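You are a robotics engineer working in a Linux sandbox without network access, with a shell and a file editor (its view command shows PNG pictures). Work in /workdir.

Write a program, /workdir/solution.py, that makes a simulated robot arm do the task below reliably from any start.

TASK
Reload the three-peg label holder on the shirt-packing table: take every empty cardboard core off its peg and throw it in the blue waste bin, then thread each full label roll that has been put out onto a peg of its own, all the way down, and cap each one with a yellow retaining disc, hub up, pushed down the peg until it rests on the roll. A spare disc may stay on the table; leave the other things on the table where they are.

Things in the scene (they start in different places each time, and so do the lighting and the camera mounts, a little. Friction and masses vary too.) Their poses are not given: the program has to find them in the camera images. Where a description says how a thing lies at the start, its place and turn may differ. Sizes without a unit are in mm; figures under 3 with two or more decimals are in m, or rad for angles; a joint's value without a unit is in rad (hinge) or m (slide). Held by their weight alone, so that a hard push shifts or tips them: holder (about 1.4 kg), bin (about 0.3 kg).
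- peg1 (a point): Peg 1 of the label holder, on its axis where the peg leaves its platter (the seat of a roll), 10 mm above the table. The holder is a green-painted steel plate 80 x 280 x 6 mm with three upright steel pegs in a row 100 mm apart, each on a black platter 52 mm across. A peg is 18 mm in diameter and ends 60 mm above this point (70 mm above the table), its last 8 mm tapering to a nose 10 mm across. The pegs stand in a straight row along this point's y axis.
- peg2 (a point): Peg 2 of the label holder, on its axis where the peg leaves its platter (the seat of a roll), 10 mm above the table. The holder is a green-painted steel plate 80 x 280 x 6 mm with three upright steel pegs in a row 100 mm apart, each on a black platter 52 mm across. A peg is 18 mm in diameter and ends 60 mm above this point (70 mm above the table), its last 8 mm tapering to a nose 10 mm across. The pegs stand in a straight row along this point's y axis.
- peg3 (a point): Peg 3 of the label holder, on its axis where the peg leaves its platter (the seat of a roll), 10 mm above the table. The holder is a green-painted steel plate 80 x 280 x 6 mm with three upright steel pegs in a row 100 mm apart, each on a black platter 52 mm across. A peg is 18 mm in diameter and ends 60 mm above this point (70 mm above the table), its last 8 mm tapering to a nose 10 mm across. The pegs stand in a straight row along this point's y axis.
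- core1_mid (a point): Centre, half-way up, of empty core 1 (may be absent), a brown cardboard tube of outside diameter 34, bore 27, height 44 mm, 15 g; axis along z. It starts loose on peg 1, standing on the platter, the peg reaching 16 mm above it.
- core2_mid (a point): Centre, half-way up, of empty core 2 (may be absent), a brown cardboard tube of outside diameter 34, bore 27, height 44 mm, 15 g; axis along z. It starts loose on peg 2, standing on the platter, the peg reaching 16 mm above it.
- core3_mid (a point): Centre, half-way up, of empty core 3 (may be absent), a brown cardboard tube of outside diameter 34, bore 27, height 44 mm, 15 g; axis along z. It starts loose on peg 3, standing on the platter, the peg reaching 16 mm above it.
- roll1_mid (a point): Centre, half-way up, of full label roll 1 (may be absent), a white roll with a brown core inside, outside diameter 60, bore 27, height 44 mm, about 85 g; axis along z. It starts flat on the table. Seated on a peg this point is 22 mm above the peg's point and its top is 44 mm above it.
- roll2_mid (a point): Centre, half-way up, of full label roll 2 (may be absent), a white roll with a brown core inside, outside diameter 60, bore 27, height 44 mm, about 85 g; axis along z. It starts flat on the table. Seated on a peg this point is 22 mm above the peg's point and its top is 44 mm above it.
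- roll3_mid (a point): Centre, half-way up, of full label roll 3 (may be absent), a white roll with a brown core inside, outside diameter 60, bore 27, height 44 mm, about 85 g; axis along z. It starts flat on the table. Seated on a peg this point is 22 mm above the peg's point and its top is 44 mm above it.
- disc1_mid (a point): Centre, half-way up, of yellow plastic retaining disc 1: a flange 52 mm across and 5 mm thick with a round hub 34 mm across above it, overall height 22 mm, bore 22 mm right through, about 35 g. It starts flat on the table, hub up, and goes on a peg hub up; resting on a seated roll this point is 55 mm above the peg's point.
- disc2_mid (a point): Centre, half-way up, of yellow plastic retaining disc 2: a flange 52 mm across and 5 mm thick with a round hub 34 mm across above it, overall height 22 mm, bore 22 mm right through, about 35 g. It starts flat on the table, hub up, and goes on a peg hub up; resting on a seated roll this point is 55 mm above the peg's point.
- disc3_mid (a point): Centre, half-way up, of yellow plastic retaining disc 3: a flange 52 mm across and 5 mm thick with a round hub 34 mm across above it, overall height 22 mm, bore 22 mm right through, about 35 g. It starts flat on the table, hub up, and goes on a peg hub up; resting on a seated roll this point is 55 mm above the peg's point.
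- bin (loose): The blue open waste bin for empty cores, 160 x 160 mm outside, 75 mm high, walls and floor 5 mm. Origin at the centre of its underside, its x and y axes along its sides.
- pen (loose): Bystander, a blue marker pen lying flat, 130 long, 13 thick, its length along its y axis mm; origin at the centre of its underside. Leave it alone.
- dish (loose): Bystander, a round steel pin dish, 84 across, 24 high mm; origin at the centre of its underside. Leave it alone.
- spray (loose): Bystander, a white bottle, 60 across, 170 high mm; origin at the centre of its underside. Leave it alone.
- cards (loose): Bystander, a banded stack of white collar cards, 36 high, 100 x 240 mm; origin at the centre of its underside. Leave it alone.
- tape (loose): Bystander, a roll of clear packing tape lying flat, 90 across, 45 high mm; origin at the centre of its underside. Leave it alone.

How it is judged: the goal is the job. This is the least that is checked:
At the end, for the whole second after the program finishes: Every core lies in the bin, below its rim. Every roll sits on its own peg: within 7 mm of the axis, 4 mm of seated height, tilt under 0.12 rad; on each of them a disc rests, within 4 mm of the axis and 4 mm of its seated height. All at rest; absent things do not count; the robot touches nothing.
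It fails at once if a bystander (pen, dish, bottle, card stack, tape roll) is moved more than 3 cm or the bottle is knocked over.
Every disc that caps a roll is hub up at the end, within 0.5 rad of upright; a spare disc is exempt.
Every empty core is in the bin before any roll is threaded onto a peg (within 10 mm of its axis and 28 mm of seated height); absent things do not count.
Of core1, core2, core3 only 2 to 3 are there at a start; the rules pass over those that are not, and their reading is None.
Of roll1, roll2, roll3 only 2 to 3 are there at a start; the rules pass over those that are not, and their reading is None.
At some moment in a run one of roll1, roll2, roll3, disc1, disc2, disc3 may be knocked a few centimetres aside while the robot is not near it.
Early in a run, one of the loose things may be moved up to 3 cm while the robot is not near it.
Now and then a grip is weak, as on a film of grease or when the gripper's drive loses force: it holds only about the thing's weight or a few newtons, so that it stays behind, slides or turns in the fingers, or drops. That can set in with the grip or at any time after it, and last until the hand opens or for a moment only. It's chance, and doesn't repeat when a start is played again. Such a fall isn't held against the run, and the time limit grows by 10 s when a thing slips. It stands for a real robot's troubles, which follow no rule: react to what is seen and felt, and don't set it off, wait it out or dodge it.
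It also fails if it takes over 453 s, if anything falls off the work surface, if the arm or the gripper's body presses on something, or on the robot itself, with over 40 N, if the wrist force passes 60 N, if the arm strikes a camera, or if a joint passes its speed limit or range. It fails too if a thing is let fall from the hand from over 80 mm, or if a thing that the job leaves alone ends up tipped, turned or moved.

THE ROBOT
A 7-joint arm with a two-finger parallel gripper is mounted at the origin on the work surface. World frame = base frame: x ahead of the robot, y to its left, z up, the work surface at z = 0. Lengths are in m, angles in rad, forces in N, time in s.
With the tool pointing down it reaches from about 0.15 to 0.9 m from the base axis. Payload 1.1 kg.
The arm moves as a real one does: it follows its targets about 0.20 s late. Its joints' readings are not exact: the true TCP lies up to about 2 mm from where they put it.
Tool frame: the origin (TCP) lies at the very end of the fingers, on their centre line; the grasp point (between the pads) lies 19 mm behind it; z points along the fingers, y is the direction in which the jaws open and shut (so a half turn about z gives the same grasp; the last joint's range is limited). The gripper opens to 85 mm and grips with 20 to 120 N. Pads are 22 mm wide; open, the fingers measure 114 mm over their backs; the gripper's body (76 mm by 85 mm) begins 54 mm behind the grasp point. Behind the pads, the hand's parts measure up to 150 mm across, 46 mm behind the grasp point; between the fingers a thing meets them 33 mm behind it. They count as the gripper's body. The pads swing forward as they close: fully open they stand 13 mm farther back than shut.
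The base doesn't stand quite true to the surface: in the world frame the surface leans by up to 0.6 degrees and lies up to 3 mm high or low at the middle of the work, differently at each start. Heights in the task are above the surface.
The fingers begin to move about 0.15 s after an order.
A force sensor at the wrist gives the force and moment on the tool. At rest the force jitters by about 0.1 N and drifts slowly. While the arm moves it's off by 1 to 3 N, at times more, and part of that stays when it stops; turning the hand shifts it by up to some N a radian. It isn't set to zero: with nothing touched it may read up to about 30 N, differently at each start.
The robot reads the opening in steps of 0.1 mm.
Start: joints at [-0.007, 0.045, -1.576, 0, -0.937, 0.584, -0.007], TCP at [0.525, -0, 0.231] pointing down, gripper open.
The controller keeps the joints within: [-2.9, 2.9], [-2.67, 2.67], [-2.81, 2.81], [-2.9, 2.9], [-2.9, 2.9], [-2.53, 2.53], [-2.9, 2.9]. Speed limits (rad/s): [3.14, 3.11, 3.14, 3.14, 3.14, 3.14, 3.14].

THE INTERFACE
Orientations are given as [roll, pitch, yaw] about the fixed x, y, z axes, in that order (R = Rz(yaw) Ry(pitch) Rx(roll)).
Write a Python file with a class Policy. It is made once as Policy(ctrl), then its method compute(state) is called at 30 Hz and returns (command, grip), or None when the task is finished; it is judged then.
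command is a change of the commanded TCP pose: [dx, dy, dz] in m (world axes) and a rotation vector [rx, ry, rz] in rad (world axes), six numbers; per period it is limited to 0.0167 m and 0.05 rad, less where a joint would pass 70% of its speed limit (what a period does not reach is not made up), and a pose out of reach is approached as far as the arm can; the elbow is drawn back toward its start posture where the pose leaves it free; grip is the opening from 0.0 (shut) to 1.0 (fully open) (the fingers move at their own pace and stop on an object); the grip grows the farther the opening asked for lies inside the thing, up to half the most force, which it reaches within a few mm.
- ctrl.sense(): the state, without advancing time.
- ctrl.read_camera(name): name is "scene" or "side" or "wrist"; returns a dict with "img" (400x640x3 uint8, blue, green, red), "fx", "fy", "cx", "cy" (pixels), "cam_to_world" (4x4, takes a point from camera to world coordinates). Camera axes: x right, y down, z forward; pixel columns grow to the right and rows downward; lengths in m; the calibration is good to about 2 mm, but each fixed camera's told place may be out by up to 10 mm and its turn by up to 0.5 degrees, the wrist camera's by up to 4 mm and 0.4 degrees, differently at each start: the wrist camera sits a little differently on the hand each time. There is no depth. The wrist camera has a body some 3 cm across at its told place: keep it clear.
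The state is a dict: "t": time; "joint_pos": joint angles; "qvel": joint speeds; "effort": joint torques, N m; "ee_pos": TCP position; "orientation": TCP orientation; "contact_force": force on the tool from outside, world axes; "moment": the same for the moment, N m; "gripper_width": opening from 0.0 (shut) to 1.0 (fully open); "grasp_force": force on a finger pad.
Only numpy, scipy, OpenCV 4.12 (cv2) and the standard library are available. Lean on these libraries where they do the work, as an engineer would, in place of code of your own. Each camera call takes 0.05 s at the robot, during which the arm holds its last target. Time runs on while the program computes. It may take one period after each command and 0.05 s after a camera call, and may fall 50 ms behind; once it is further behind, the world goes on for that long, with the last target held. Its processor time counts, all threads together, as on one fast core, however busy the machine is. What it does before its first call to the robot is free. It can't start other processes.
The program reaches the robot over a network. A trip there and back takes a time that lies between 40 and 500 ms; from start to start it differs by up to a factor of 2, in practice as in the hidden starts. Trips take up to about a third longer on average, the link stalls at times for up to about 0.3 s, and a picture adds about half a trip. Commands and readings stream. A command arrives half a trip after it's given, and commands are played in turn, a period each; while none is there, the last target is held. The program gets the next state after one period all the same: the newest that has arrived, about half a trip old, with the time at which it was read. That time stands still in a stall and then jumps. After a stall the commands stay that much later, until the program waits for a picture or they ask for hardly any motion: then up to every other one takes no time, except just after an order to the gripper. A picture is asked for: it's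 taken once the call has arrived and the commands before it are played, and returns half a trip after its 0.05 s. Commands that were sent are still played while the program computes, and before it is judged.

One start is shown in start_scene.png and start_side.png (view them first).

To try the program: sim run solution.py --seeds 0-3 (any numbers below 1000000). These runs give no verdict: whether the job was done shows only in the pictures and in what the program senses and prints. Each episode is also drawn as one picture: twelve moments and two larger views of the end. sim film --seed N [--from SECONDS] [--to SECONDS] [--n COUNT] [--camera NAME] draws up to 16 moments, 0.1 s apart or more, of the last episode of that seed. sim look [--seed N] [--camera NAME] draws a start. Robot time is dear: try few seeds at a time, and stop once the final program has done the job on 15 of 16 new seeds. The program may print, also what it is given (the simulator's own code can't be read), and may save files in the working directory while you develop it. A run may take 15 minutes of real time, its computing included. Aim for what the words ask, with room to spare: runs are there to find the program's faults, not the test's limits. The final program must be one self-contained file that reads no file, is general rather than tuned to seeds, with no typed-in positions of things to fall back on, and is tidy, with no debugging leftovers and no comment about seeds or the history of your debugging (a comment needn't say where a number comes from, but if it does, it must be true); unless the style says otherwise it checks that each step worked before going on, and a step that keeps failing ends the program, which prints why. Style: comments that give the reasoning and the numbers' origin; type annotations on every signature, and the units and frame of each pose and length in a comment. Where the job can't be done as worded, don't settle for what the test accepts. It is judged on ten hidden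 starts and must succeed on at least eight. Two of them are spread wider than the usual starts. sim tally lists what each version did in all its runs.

View /workdir/start_scene.png

View /workdir/start_side.png

```bash
cd /workdir; ls -la; sim --help; sim run --help; sim look --help; sim film --help; nproc; python3 -V
```

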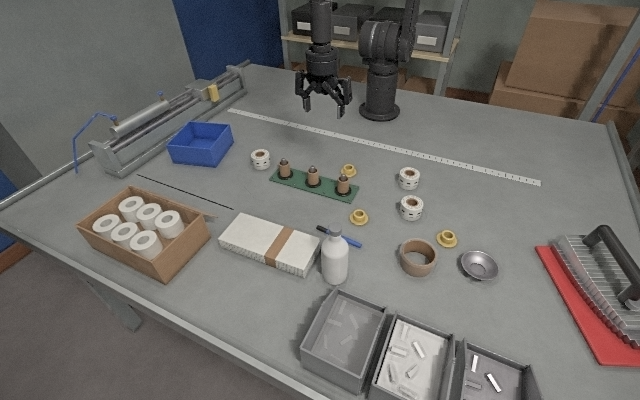

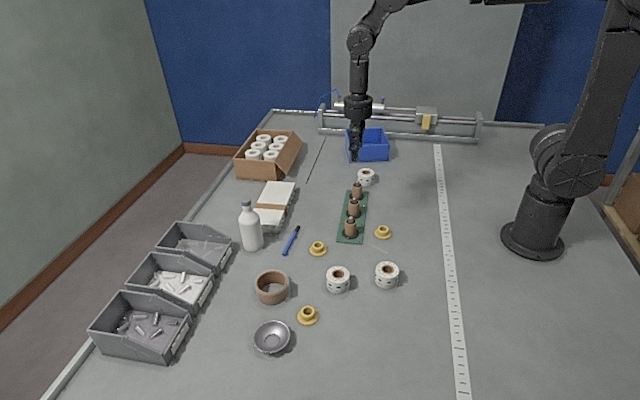

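```text
total 740
drwxr-xr-x  3 agent agent   4096 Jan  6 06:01 .
drwxr-xr-x 23 root  root    4096 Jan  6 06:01 ..
drwxr-xr-x  2 agent agent   4096 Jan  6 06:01 pics
-rw-r--r--  1 agent agent 370632 Jan  1  1970 start_scene.png
-rw-r--r--  1 agent agent 368707 Jan  1  1970 start_side.png
usage: sim [-h] {run,look,film,tally} ...

positional arguments:
  {run,look,film,tally}

options:
  -h, --help            show this help message and exit
usage: sim run [-h] [--seeds SEEDS] [--film] program

positional arguments:
  program

options:
  -h, --help     show this help message and exit
  --seeds SEEDS
  --film
usage: sim look [-h] [--seed SEED] [--camera CAMERA]

options:
  -h, --help       show this help message and exit
  --seed SEED
  --camera CAMERA
usage: sim film [-h] [--seed SEED] [--from START] [--to STOP] [--n N]
                [--camera CAMERA]

options:
  -h, --help       show this help message and exit
  --seed SEED
  --from START
  --to STOP
  --n N
  --camera CAMERA
4
Python 3.13.15
```

```bash
cd /workdir; for s in 1 2 3; do sim look --seed $s; done; sim look --seed 1 --camera wrist; ls -la . pics; python3 -c "import cv2,scipy,numpy;print(cv2.__version__,scipy.__version__,numpy.__version__)"; pip list 2>/dev/null
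```

```text
picture: /workdir/pics/look_1.png
picture: /workdir/pics/look_2.png
picture: /workdir/pics/look_3.png
picture: /workdir/pics/look_4.png
.:
total 740
drwxr-xr-x  3 agent agent   4096 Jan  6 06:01 .
drwxr-xr-x 23 root  root    4096 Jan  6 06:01 ..
drwxr-xr-x  2 agent agent   4096 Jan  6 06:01 pics
-rw-r--r--  1 agent agent 370632 Jan  1  1970 start_scene.png
-rw-r--r--  1 agent agent 368707 Jan  1  1970 start_side.png

pics:
total 1436
drwxr-xr-x 2 agent agent   4096 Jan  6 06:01 .
drwxr-xr-x 3 agent agent   4096 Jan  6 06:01 ..
-rw-r--r-- 1 agent agent 392367 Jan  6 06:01 look_1.png
-rw-r--r-- 1 agent agent 377637 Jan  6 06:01 look_2.png
-rw-r--r-- 1 agent agent 370424 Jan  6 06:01 look_3.png
-rw-r--r-- 1 agent agent 314697 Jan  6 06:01 look_4.png
4.12.0 1.16.1 2.3.5
```

View /workdir/pics/look_1.png

View /workdir/pics/look_2.png

View /workdir/pics/look_3.png

View /workdir/pics/look_4.png

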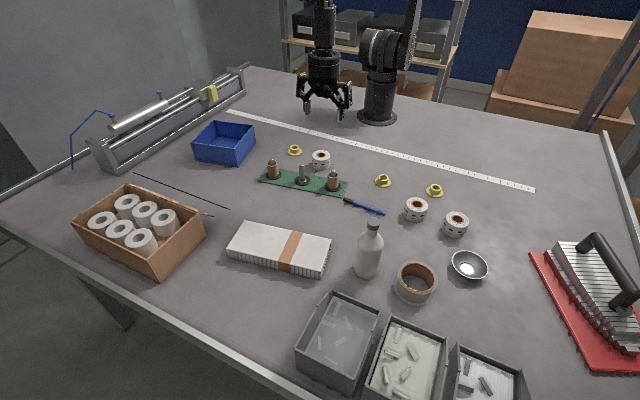

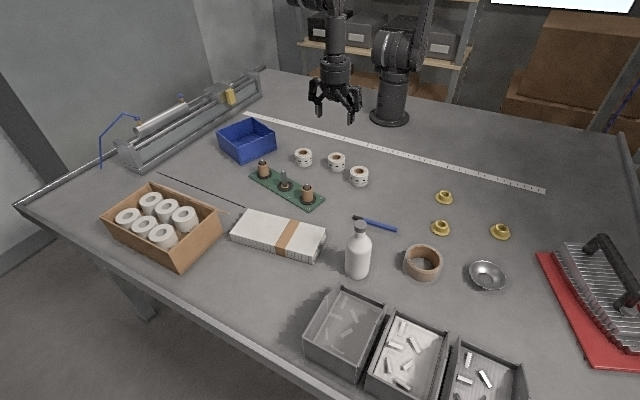

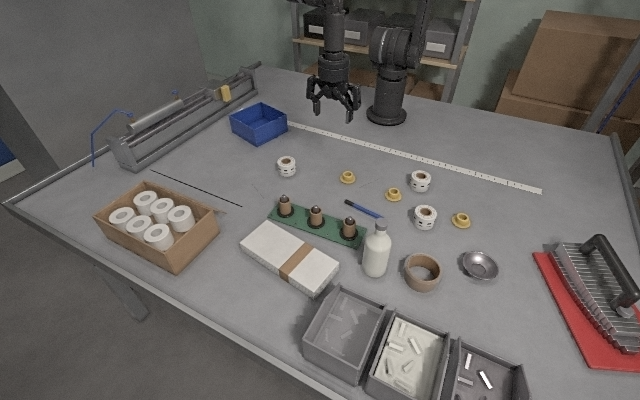

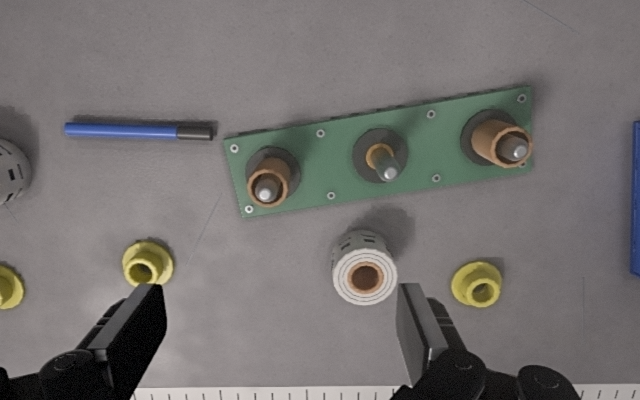

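```bash
cd /workdir; mkdir -p dev; for s in 4 5 6 7 8 9 10 11 12 13 14 15; do sim look --seed $s; done >/dev/null; python3 -c "
import cv2,numpy as np
ims=[cv2.imread(f'pics/look_{i}.png')[70:330,130:560] for i in range(5,17)]
cv2.imwrite('dev/m.png',np.vstack([np.hstack(ims[i*3:i*3+3]) for i in range(4)]))"
cat > dev/probe.py <<'E'
import numpy as np, cv2, pickle, time
from scipy.spatial.transform import Rotation as Ro
class Policy:
    def __init__(s,ctrl):
        s.c=ctrl; s.g=s.run(); s.log=[]; s.pics=[]
    def compute(s,st):
        s.st=st; s.log.append((dict(st),getattr(s,'p',None)))
        try: return next(s.g)
        except StopIteration:
            pickle.dump((s.log,s.pics),open('/workdir/dev/probe_%d.pkl'%int(time.time()),'wb')); return None
    def snap(s,n):
        t=s.c.sense()['t']; d=s.c.read_camera(n); st=s.c.sense(); s.pics.append((n,d,st)); print(n,t,st['t'])
    def move(s,p,yaw=0,g=1.0):
        p=np.array(p,float); d=p-s.p; n=int(max(np.linalg.norm(d)/0.2,abs(yaw-s.yaw)/0.7)*30)+10
        u=np.linspace(0,1,n+1); u=u*u*(3-2*u); dy=yaw-s.yaw
        for k in np.diff(u):
            s.p=s.p+d*k
            yield np.r_[d*k,0,0,dy*k],g
        s.yaw=yaw
        for i in range(30): yield np.zeros(6),g
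    def run(s):
        s.p=np.array(s.st['ee_pos']); s.yaw=0; print(s.st)
        for n in('scene','side','wrist'):
            s.snap(n); d=s.pics[-1][1]; print({k:v for k,v in d.items() if k!='img'})
        for p,y in [((.42,-.25,.25),0),((.42,0,.25),0),((.42,.25,.25),0),((.42,0,.25),1.2),((.42,0,.25),-1.2),((.42,0,.13),0)]:
            yield from s.move(p,y); s.snap('wrist'); print(s.p,s.st['ee_pos'],s.st['orientation'],s.st['contact_force'],s.st['joint_pos'])
        for g in (.4,0):
            yield from s.move(s.p,0,g); s.snap('wrist');print(s.st['ee_pos'],s.st['gripper_width'],s.st['grasp_force'])
E
time sim run dev/probe.py --seeds 1
```

View /workdir/dev/m.png

```text
seed 1: ran (27.96 s)
  peaks (forces smoothed over 0.04 s; joint_speed as a share of its limit): {'wrist_N': 0.62, 'joint_speed': 0.39}
  printed:
    {'t': 0.0, 'joint_pos': array([-7.49379684e-03,  4.52132515e-02, -1.57653408e+00,  5.32606129e-05,
           -9.36925577e-01,  5.84419154e-01, -7.51473069e-03]), 'qvel': array([-1.24819496e-03, -3.84963598e-05,  9.42413211e-04,  1.11839197e-03,
            1.20196262e-03,  5.21965224e-04,  6.19980717e-04]), 'effort': array([-3.62821575e-02, -2.92214658e+01,  2.14614315e+01, -6.52568772e-01,
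            1.59544926e+00,  4.31645301e-03,  2.88961661e-02]), 'ee_pos': array([5.24562770e-01, 1.09913915e-05, 2.30581770e-01]), 'orientation': array([-3.14152820e+00,  1.49896294e-03,  1.83094737e-05]), 'contact_force': array([ 0.75041576, -5.54661382, -2.41715196]), 'moment': array([-0.01363398,  0.02738513, -0.08257844]), 'grasp_force': 0.0, 'gripper_width': 1.000526932084309}
    scene 0.0 0.325
    {'fx': 318.1266119393278, 'fy': 318.1266119393278, 'cx': 321.6288875171214, 'cy': 195.46687613261642, 'cam_to_world': array([[-0.43935113,  0.59428133, -0.67364701,  1.21522233],
           [ 0.89824293,  0.30015595, -0.32103901,  0.32467811],
           [ 0.01141166, -0.74614751, -0.66568286,  0.63952574],
           [ 0.        ,  0.        ,  0.        ,  1.        ]])}
    side 0.325 0.8417
    {'fx': 371.1869391568936, 'fy': 371.1869391568936, 'cx': 323.85090085144174, 'cy': 205.91735471283891, 'cam_to_world': array([[-0.98005588, -0.11018959,  0.16537448,  0.419689  ],
           [-0.19856436,  0.57615042, -0.79285742,  0.93631942],
           [-0.00791594, -0.80988206, -0.58653934,  0.72587243],
           [ 0.        ,  0.        ,  0.        ,  1.        ]])}
    wrist 0.8417 1.325
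    {'fx': 403.7271399236177, 'fy': 403.7271399236177, 'cx': 317.8215265910016, 'cy': 198.53843020868277, 'cam_to_world': array([[ 7.96926923e-04, -9.45554858e-01, -3.25461787e-01,
             6.08683705e-01],
           [-9.99999655e-01, -8.29237868e-04, -3.94416603e-05,
            -1.20380795e-02],
           [-2.32590985e-04,  3.25461707e-01, -9.45555193e-01,
             3.72552952e-01],
           [ 0.00000000e+00,  0.00000000e+00,  0.00000000e+00,
             1.00000000e+00]])}
    wrist 3.925 4.4417
    [ 0.42 -0.25  0.25] [ 0.42031515 -0.24961791  0.25062236] [-3.14122674e+00  5.26316639e-04  5.15341330e-04] [ 0.983886   -4.9097753  -2.85657135] [-5.43962572e-01 -4.79281042e-02 -1.62420523e+00  4.03831185e-05
     -9.79042202e-01  5.86913066e-01 -5.44478026e-01]
    wrist 6.9917 7.525
    [ 4.20000000e-01 -7.03105109e-17  2.50000000e-01] [ 4.20396275e-01 -2.20965152e-04  2.50759384e-01] [-3.14147302e+00  3.36400752e-09 -5.60022588e-04] [ 1.25431714 -5.16836948 -2.35440653] [-9.96957564e-03 -2.13143178e-01 -1.76415496e+00  1.19656531e-04
     -1.03870048e+00  5.51881522e-01 -9.40718584e-03]
    wrist 10.05 10.5333
    [0.42 0.25 0.25] [0.42042834 0.24966116 0.25074397] [-3.14149914e+00  6.17128069e-05 -6.06174663e-04] [ 0.71525979 -5.35199457 -2.15801983] [ 5.27755299e-01 -4.81756473e-02 -1.62419445e+00  1.11871354e-04
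     -9.79102270e-01  5.86477739e-01  5.28360893e-01]
    wrist 13.6 14.125
    [4.20000000e-01 2.87855677e-17 2.50000000e-01] [4.20524189e-01 2.12518459e-04 2.50815963e-01] [-3.14157615e+00 -7.01022410e-05  1.20024220e+00] [ 1.47982482 -4.21150326 -2.12014566] [-8.88765046e-03 -2.12838138e-01 -1.76378997e+00  7.14207697e-05
     -1.03869438e+00  5.51937064e-01 -1.20912843e+00]
    wrist 18.7667 19.3417
    [4.20000000e-01 8.42594351e-34 2.50000000e-01] [ 4.20349901e-01 -2.77467068e-04  2.50677658e-01] [ 3.14133537e+00 -3.11710410e-04 -1.20007656e+00] [-0.11219582 -5.28175141 -2.2240799 ] [-9.60184788e-03 -2.12940321e-01 -1.76406607e+00 -3.85019724e-04
     -1.03937334e+00  5.51216744e-01  1.19046716e+00]
    wrist 22.3917 22.8583
    [ 4.20000000e-01 -3.15386236e-49  1.30000000e-01] [ 4.20396009e-01 -2.56981466e-04  1.30792264e-01] [ 3.14125231e+00  1.49809019e-06 -1.73146692e-04] [ 0.9915131  -5.41996004 -2.22986586] [-9.60008342e-03 -1.31541829e-01 -1.95085381e+00 -3.51131760e-04
     -9.32041335e-01  3.90237642e-01 -9.34057046e-03]
    wrist 24.1833 24.7167
    [ 4.20677727e-01 -1.00739768e-04  1.30711230e-01] 0.3999414519906323 0.0
    wrist 26.05 26.525
    [ 4.20256335e-01 -5.50199139e-05  1.30523411e-01] 0.0 0.0
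seed 1 drawn, picture: /workdir/pics/film_1_1.png
1 run

real	1m10.270s
user	0m0.028s
sys	0m0.014s
```

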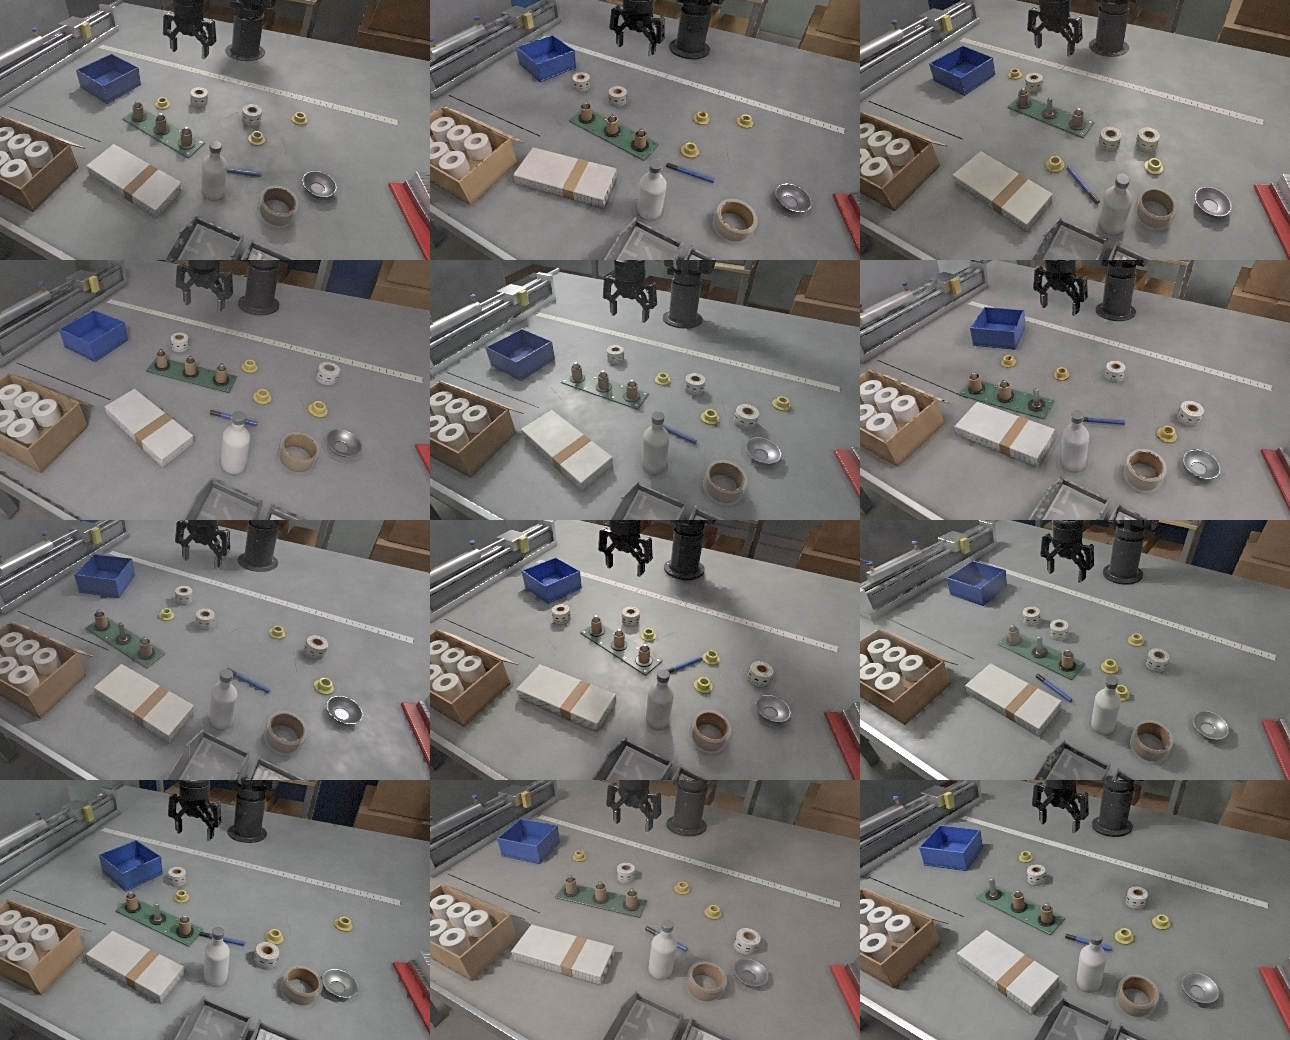

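```bash
cd /workdir; mv dev/probe_*.pkl dev/p1.pkl; python3 -c "
import cv2,numpy as np,pickle
from scipy.spatial.transform import Rotation as Ro
np.set_printoptions(precision=4,suppress=True)
log,pics=pickle.load(open('dev/p1.pkl','rb'))
ims=[d['img'] for n,d,st in pics[3:]]
cv2.imwrite('dev/m.png',np.vstack([np.hstack(ims[i*2:i*2+2]) for i in range(4)]))
for n,d,st in pics[2:]:
    T=np.eye(4);T[:3,:3]=Ro.from_euler('xyz',st['orientation']).as_matrix();T[:3,3]=st['ee_pos']
    X=np.linalg.inv(T)@d['cam_to_world'];print(X[:3,3],Ro.from_matrix(X[:3,:3]).as_euler('xyz'))
for st,p in log[:130:2]: print(round(st['t'],3),p,st['ee_pos'],st['contact_force'])
"
```

View /workdir/dev/m.png

View /workdir/pics/film_1_1.png

```text
[ 0.0839  0.012  -0.1421] [-0.33   -0.0001  1.57  ]
[ 0.0839  0.012  -0.1421] [-0.33   -0.0002  1.57  ]
[ 0.0839  0.0121 -0.1421] [-0.3301 -0.0002  1.57  ]
[ 0.0839  0.0121 -0.1421] [-0.33   -0.0002  1.57  ]
[ 0.0839  0.0121 -0.1421] [-0.33   -0.0001  1.57  ]
[ 0.0839  0.012  -0.1421] [-0.33   -0.0002  1.5701]
[ 0.0839  0.012  -0.1421] [-0.3301 -0.0002  1.57  ]
[ 0.0839  0.012  -0.1421] [-0.33   -0.0001  1.5699]
[ 0.0839  0.0121 -0.1421] [-0.33   -0.0001  1.57  ]
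0.0 None [0.5246 0.     0.2306] [ 0.7504 -5.5466 -2.4172]
1.342 [ 0.5241 -0.0012  0.2307] [0.5246 0.     0.2306] [ 0.7449 -5.5445 -2.2544]
1.358 [ 0.5227 -0.0045  0.2309] [0.5246 0.     0.2306] [ 0.6965 -5.5234 -2.5057]
1.425 [ 0.5204 -0.0099  0.2314] [0.5246 0.     0.2306] [ 0.7738 -5.5074 -2.3423]
1.592 [ 0.5174 -0.0171  0.2319] [ 0.5245 -0.      0.2306] [ 0.646  -5.4712 -2.2235]
1.633 [ 0.5137 -0.026   0.2326] [0.5245 0.     0.2305] [ 0.7278 -5.326  -2.3395]
1.7 [ 0.5094 -0.0363  0.2334] [0.5246 0.0001 0.2306] [ 0.7164 -5.5094 -2.3657]
1.783 [ 0.5046 -0.0478  0.2343] [ 0.5246 -0.      0.2306] [ 0.587  -5.4627 -2.5325]
1.833 [ 0.4993 -0.0604  0.2353] [ 0.5246 -0.0003  0.2309] [ 0.5426 -4.9805 -1.9661]
1.858 [ 0.4937 -0.0739  0.2363] [ 0.5246 -0.0008  0.2313] [ 0.5267 -4.6509 -1.3148]
1.925 [ 0.4878 -0.088   0.2374] [ 0.5244 -0.0035  0.2323] [ 1.8327 -5.0208 -1.7759]
2.058 [ 0.4816 -0.1026  0.2386] [ 0.5194 -0.0146  0.2332] [-0.0185 -4.6953 -2.5027]
2.125 [ 0.4754 -0.1175  0.2397] [ 0.5159 -0.0227  0.2336] [ 0.3395 -3.4583 -2.3123]
2.192 [ 0.4691 -0.1325  0.2409] [ 0.5118 -0.0324  0.2342] [ 2.5022 -3.0722 -3.4787]
2.225 [ 0.4629 -0.1474  0.242 ] [ 0.5096 -0.0376  0.2345] [ 3.4865 -3.7461 -2.8492]
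2.292 [ 0.4568 -0.162   0.2432] [ 0.5049 -0.0491  0.2354] [ 2.5531 -4.2434 -1.3427]
2.392 [ 0.4509 -0.1761  0.2443] [ 0.4972 -0.068   0.237 ] [ 1.8607 -4.2433 -1.1628]
2.442 [ 0.4453 -0.1896  0.2453] [ 0.493  -0.0781  0.2378] [ 0.1004 -5.992  -2.2639]
2.508 [ 0.44   -0.2022  0.2463] [ 0.4871 -0.0921  0.2389] [ 0.5946 -3.5281 -1.5593]
2.583 [ 0.4352 -0.2137  0.2472] [ 0.4803 -0.1084  0.2402] [ 1.5576 -3.5948 -2.7674]
2.65 [ 0.4309 -0.224   0.248 ] [ 0.4742 -0.1232  0.2414] [ 1.5783 -4.7324 -1.0852]
2.692 [ 0.4272 -0.2328  0.2487] [ 0.4704 -0.1324  0.2421] [ 0.9545 -6.0756 -1.306 ]
2.758 [ 0.4242 -0.2401  0.2492] [ 0.4644 -0.1471  0.2432] [-0.1737 -5.8022  0.1685]
2.833 [ 0.4219 -0.2455  0.2496] [ 0.4579 -0.1633  0.2445] [ 1.223  -5.5595 -1.6839]
2.9 [ 0.4205 -0.2488  0.2499] [ 0.4522 -0.1773  0.2454] [-0.0155 -4.7465 -2.2035]
2.933 [ 0.42 -0.25  0.25] [ 0.4493 -0.184   0.2456] [-0.0617 -5.3411 -0.9344]
3.0 [ 0.42 -0.25  0.25] [ 0.4436 -0.1966  0.2457] [-0.4782 -6.0536 -2.7122]
3.125 [ 0.42 -0.25  0.25] [ 0.4332 -0.2171  0.2461] [ 0.9133 -6.2346 -1.7192]
3.183 [ 0.42 -0.25  0.25] [ 0.4295 -0.2254  0.2472] [ 0.6254 -5.8124 -2.7828]
3.25 [ 0.42 -0.25  0.25] [ 0.426  -0.2334  0.2488] [ 1.328  -4.5054 -3.6703]
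3.3 [ 0.42 -0.25  0.25] [ 0.4241 -0.2384  0.25  ] [ 0.4544 -5.2022 -2.7691]
3.358 [ 0.42 -0.25  0.25] [ 0.4226 -0.2429  0.2509] [-0.5962 -5.6057 -2.5637]
3.425 [ 0.42 -0.25  0.25] [ 0.4214 -0.2462  0.2511] [ 1.5957 -5.0601 -2.1375]
3.483 [ 0.42 -0.25  0.25] [ 0.4209 -0.2478  0.251 ] [ 1.2775 -5.2268 -2.5497]
3.583 [ 0.42 -0.25  0.25] [ 0.4205 -0.2489  0.2508] [ 1.0711 -5.0179 -3.085 ]
3.65 [ 0.42 -0.25  0.25] [ 0.4204 -0.2491  0.2507] [ 1.2231 -4.9984 -3.0266]
3.717 [ 0.42 -0.25  0.25] [ 0.4204 -0.2493  0.2506] [ 1.1491 -5.0315 -2.8087]
3.783 [ 0.42 -0.25  0.25] [ 0.4204 -0.2494  0.2506] [ 1.1721 -4.7392 -2.8383]
3.858 [ 0.42 -0.25  0.25] [ 0.4203 -0.2495  0.2506] [ 1.0842 -4.6852 -2.9638]
3.917 [ 0.42 -0.25  0.25] [ 0.4203 -0.2496  0.2506] [ 0.8844 -4.6272 -2.8586]
3.925 [ 0.42 -0.25  0.25] [ 0.4203 -0.2496  0.2506] [ 0.9839 -4.9098 -2.8566]
4.508 [ 0.42   -0.2487  0.25  ] [ 0.4202 -0.2498  0.2506] [ 0.8928 -4.8109 -2.871 ]
4.55 [ 0.42   -0.2449  0.25  ] [ 0.4202 -0.2499  0.2507] [ 0.8655 -4.7489 -2.8877]
4.617 [ 0.42   -0.2388  0.25  ] [ 0.4202 -0.2499  0.2506] [ 0.9125 -4.8283 -2.9021]
4.7 [ 0.42   -0.2307  0.25  ] [ 0.4202 -0.2498  0.2506] [ 0.7163 -4.8581 -2.877 ]
4.767 [ 0.42   -0.2209  0.25  ] [ 0.4202 -0.2498  0.2506] [ 0.8923 -4.5263 -2.9637]
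4.833 [ 0.42   -0.2094  0.25  ] [ 0.4202 -0.2498  0.2506] [ 0.8567 -4.7824 -2.8227]
4.908 [ 0.42   -0.1967  0.25  ] [ 0.4202 -0.2499  0.2506] [ 0.5841 -5.1504 -2.987 ]
4.975 [ 0.42   -0.1828  0.25  ] [ 0.4208 -0.2488  0.2507] [ 0.56   -6.1531 -2.4236]
5.042 [ 0.42   -0.1681  0.25  ] [ 0.4217 -0.2454  0.251 ] [ 0.3388 -5.5844 -2.0635]
5.108 [ 0.42   -0.1527  0.25  ] [ 0.4217 -0.2394  0.251 ] [ 1.0851 -5.6365 -2.1715]
5.158 [ 0.42  -0.137  0.25 ] [ 0.4214 -0.2334  0.2508] [ 0.4963 -7.1438 -1.9357]
5.225 [ 0.42  -0.121  0.25 ] [ 0.4211 -0.2239  0.2507] [ 1.21   -4.3973 -2.2596]
5.3 [ 0.42   -0.1051  0.25  ] [ 0.421  -0.2118  0.2509] [ 0.234  -6.4091 -1.782 ]
5.367 [ 0.42   -0.0895  0.25  ] [ 0.421  -0.2006  0.251 ] [ 0.3815 -6.2705 -2.7529]
5.4 [ 0.42   -0.0745  0.25  ] [ 0.421  -0.1945  0.2511] [ 0.2356 -6.7149 -3.4038]
5.467 [ 0.42   -0.0601  0.25  ] [ 0.4211 -0.1815  0.2511] [ 0.5808 -5.7846 -2.4192]
5.567 [ 0.42   -0.0468  0.25  ] [ 0.4212 -0.1603  0.2512] [ 3.9868 -3.9409 -1.3049]
5.633 [ 0.42   -0.0347  0.25  ] [ 0.4211 -0.1482  0.2514] [ 1.5765 -4.2291 -2.1479]
5.7 [ 0.42  -0.024  0.25 ] [ 0.4212 -0.1364  0.2513] [ 0.0413 -6.392  -3.473 ]
5.775 [ 0.42  -0.015  0.25 ] [ 0.4212 -0.1212  0.2512] [ 0.671  -4.6614 -2.9757]
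5.842 [ 0.42   -0.0079  0.25  ] [ 0.4212 -0.1068  0.2512] [ 1.1749 -5.3373 -2.219 ]
5.908 [ 0.42   -0.0029  0.25  ] [ 0.4212 -0.0919  0.2513] [-0.45   -3.903  -3.3323]
5.975 [ 0.42   -0.0003  0.25  ] [ 0.4212 -0.0772  0.2513] [-1.2838 -5.9716 -3.0033]
6.017 [ 0.42 -0.    0.25] [ 0.4211 -0.0683  0.2512] [ 0.7248 -4.084  -2.4979]
```

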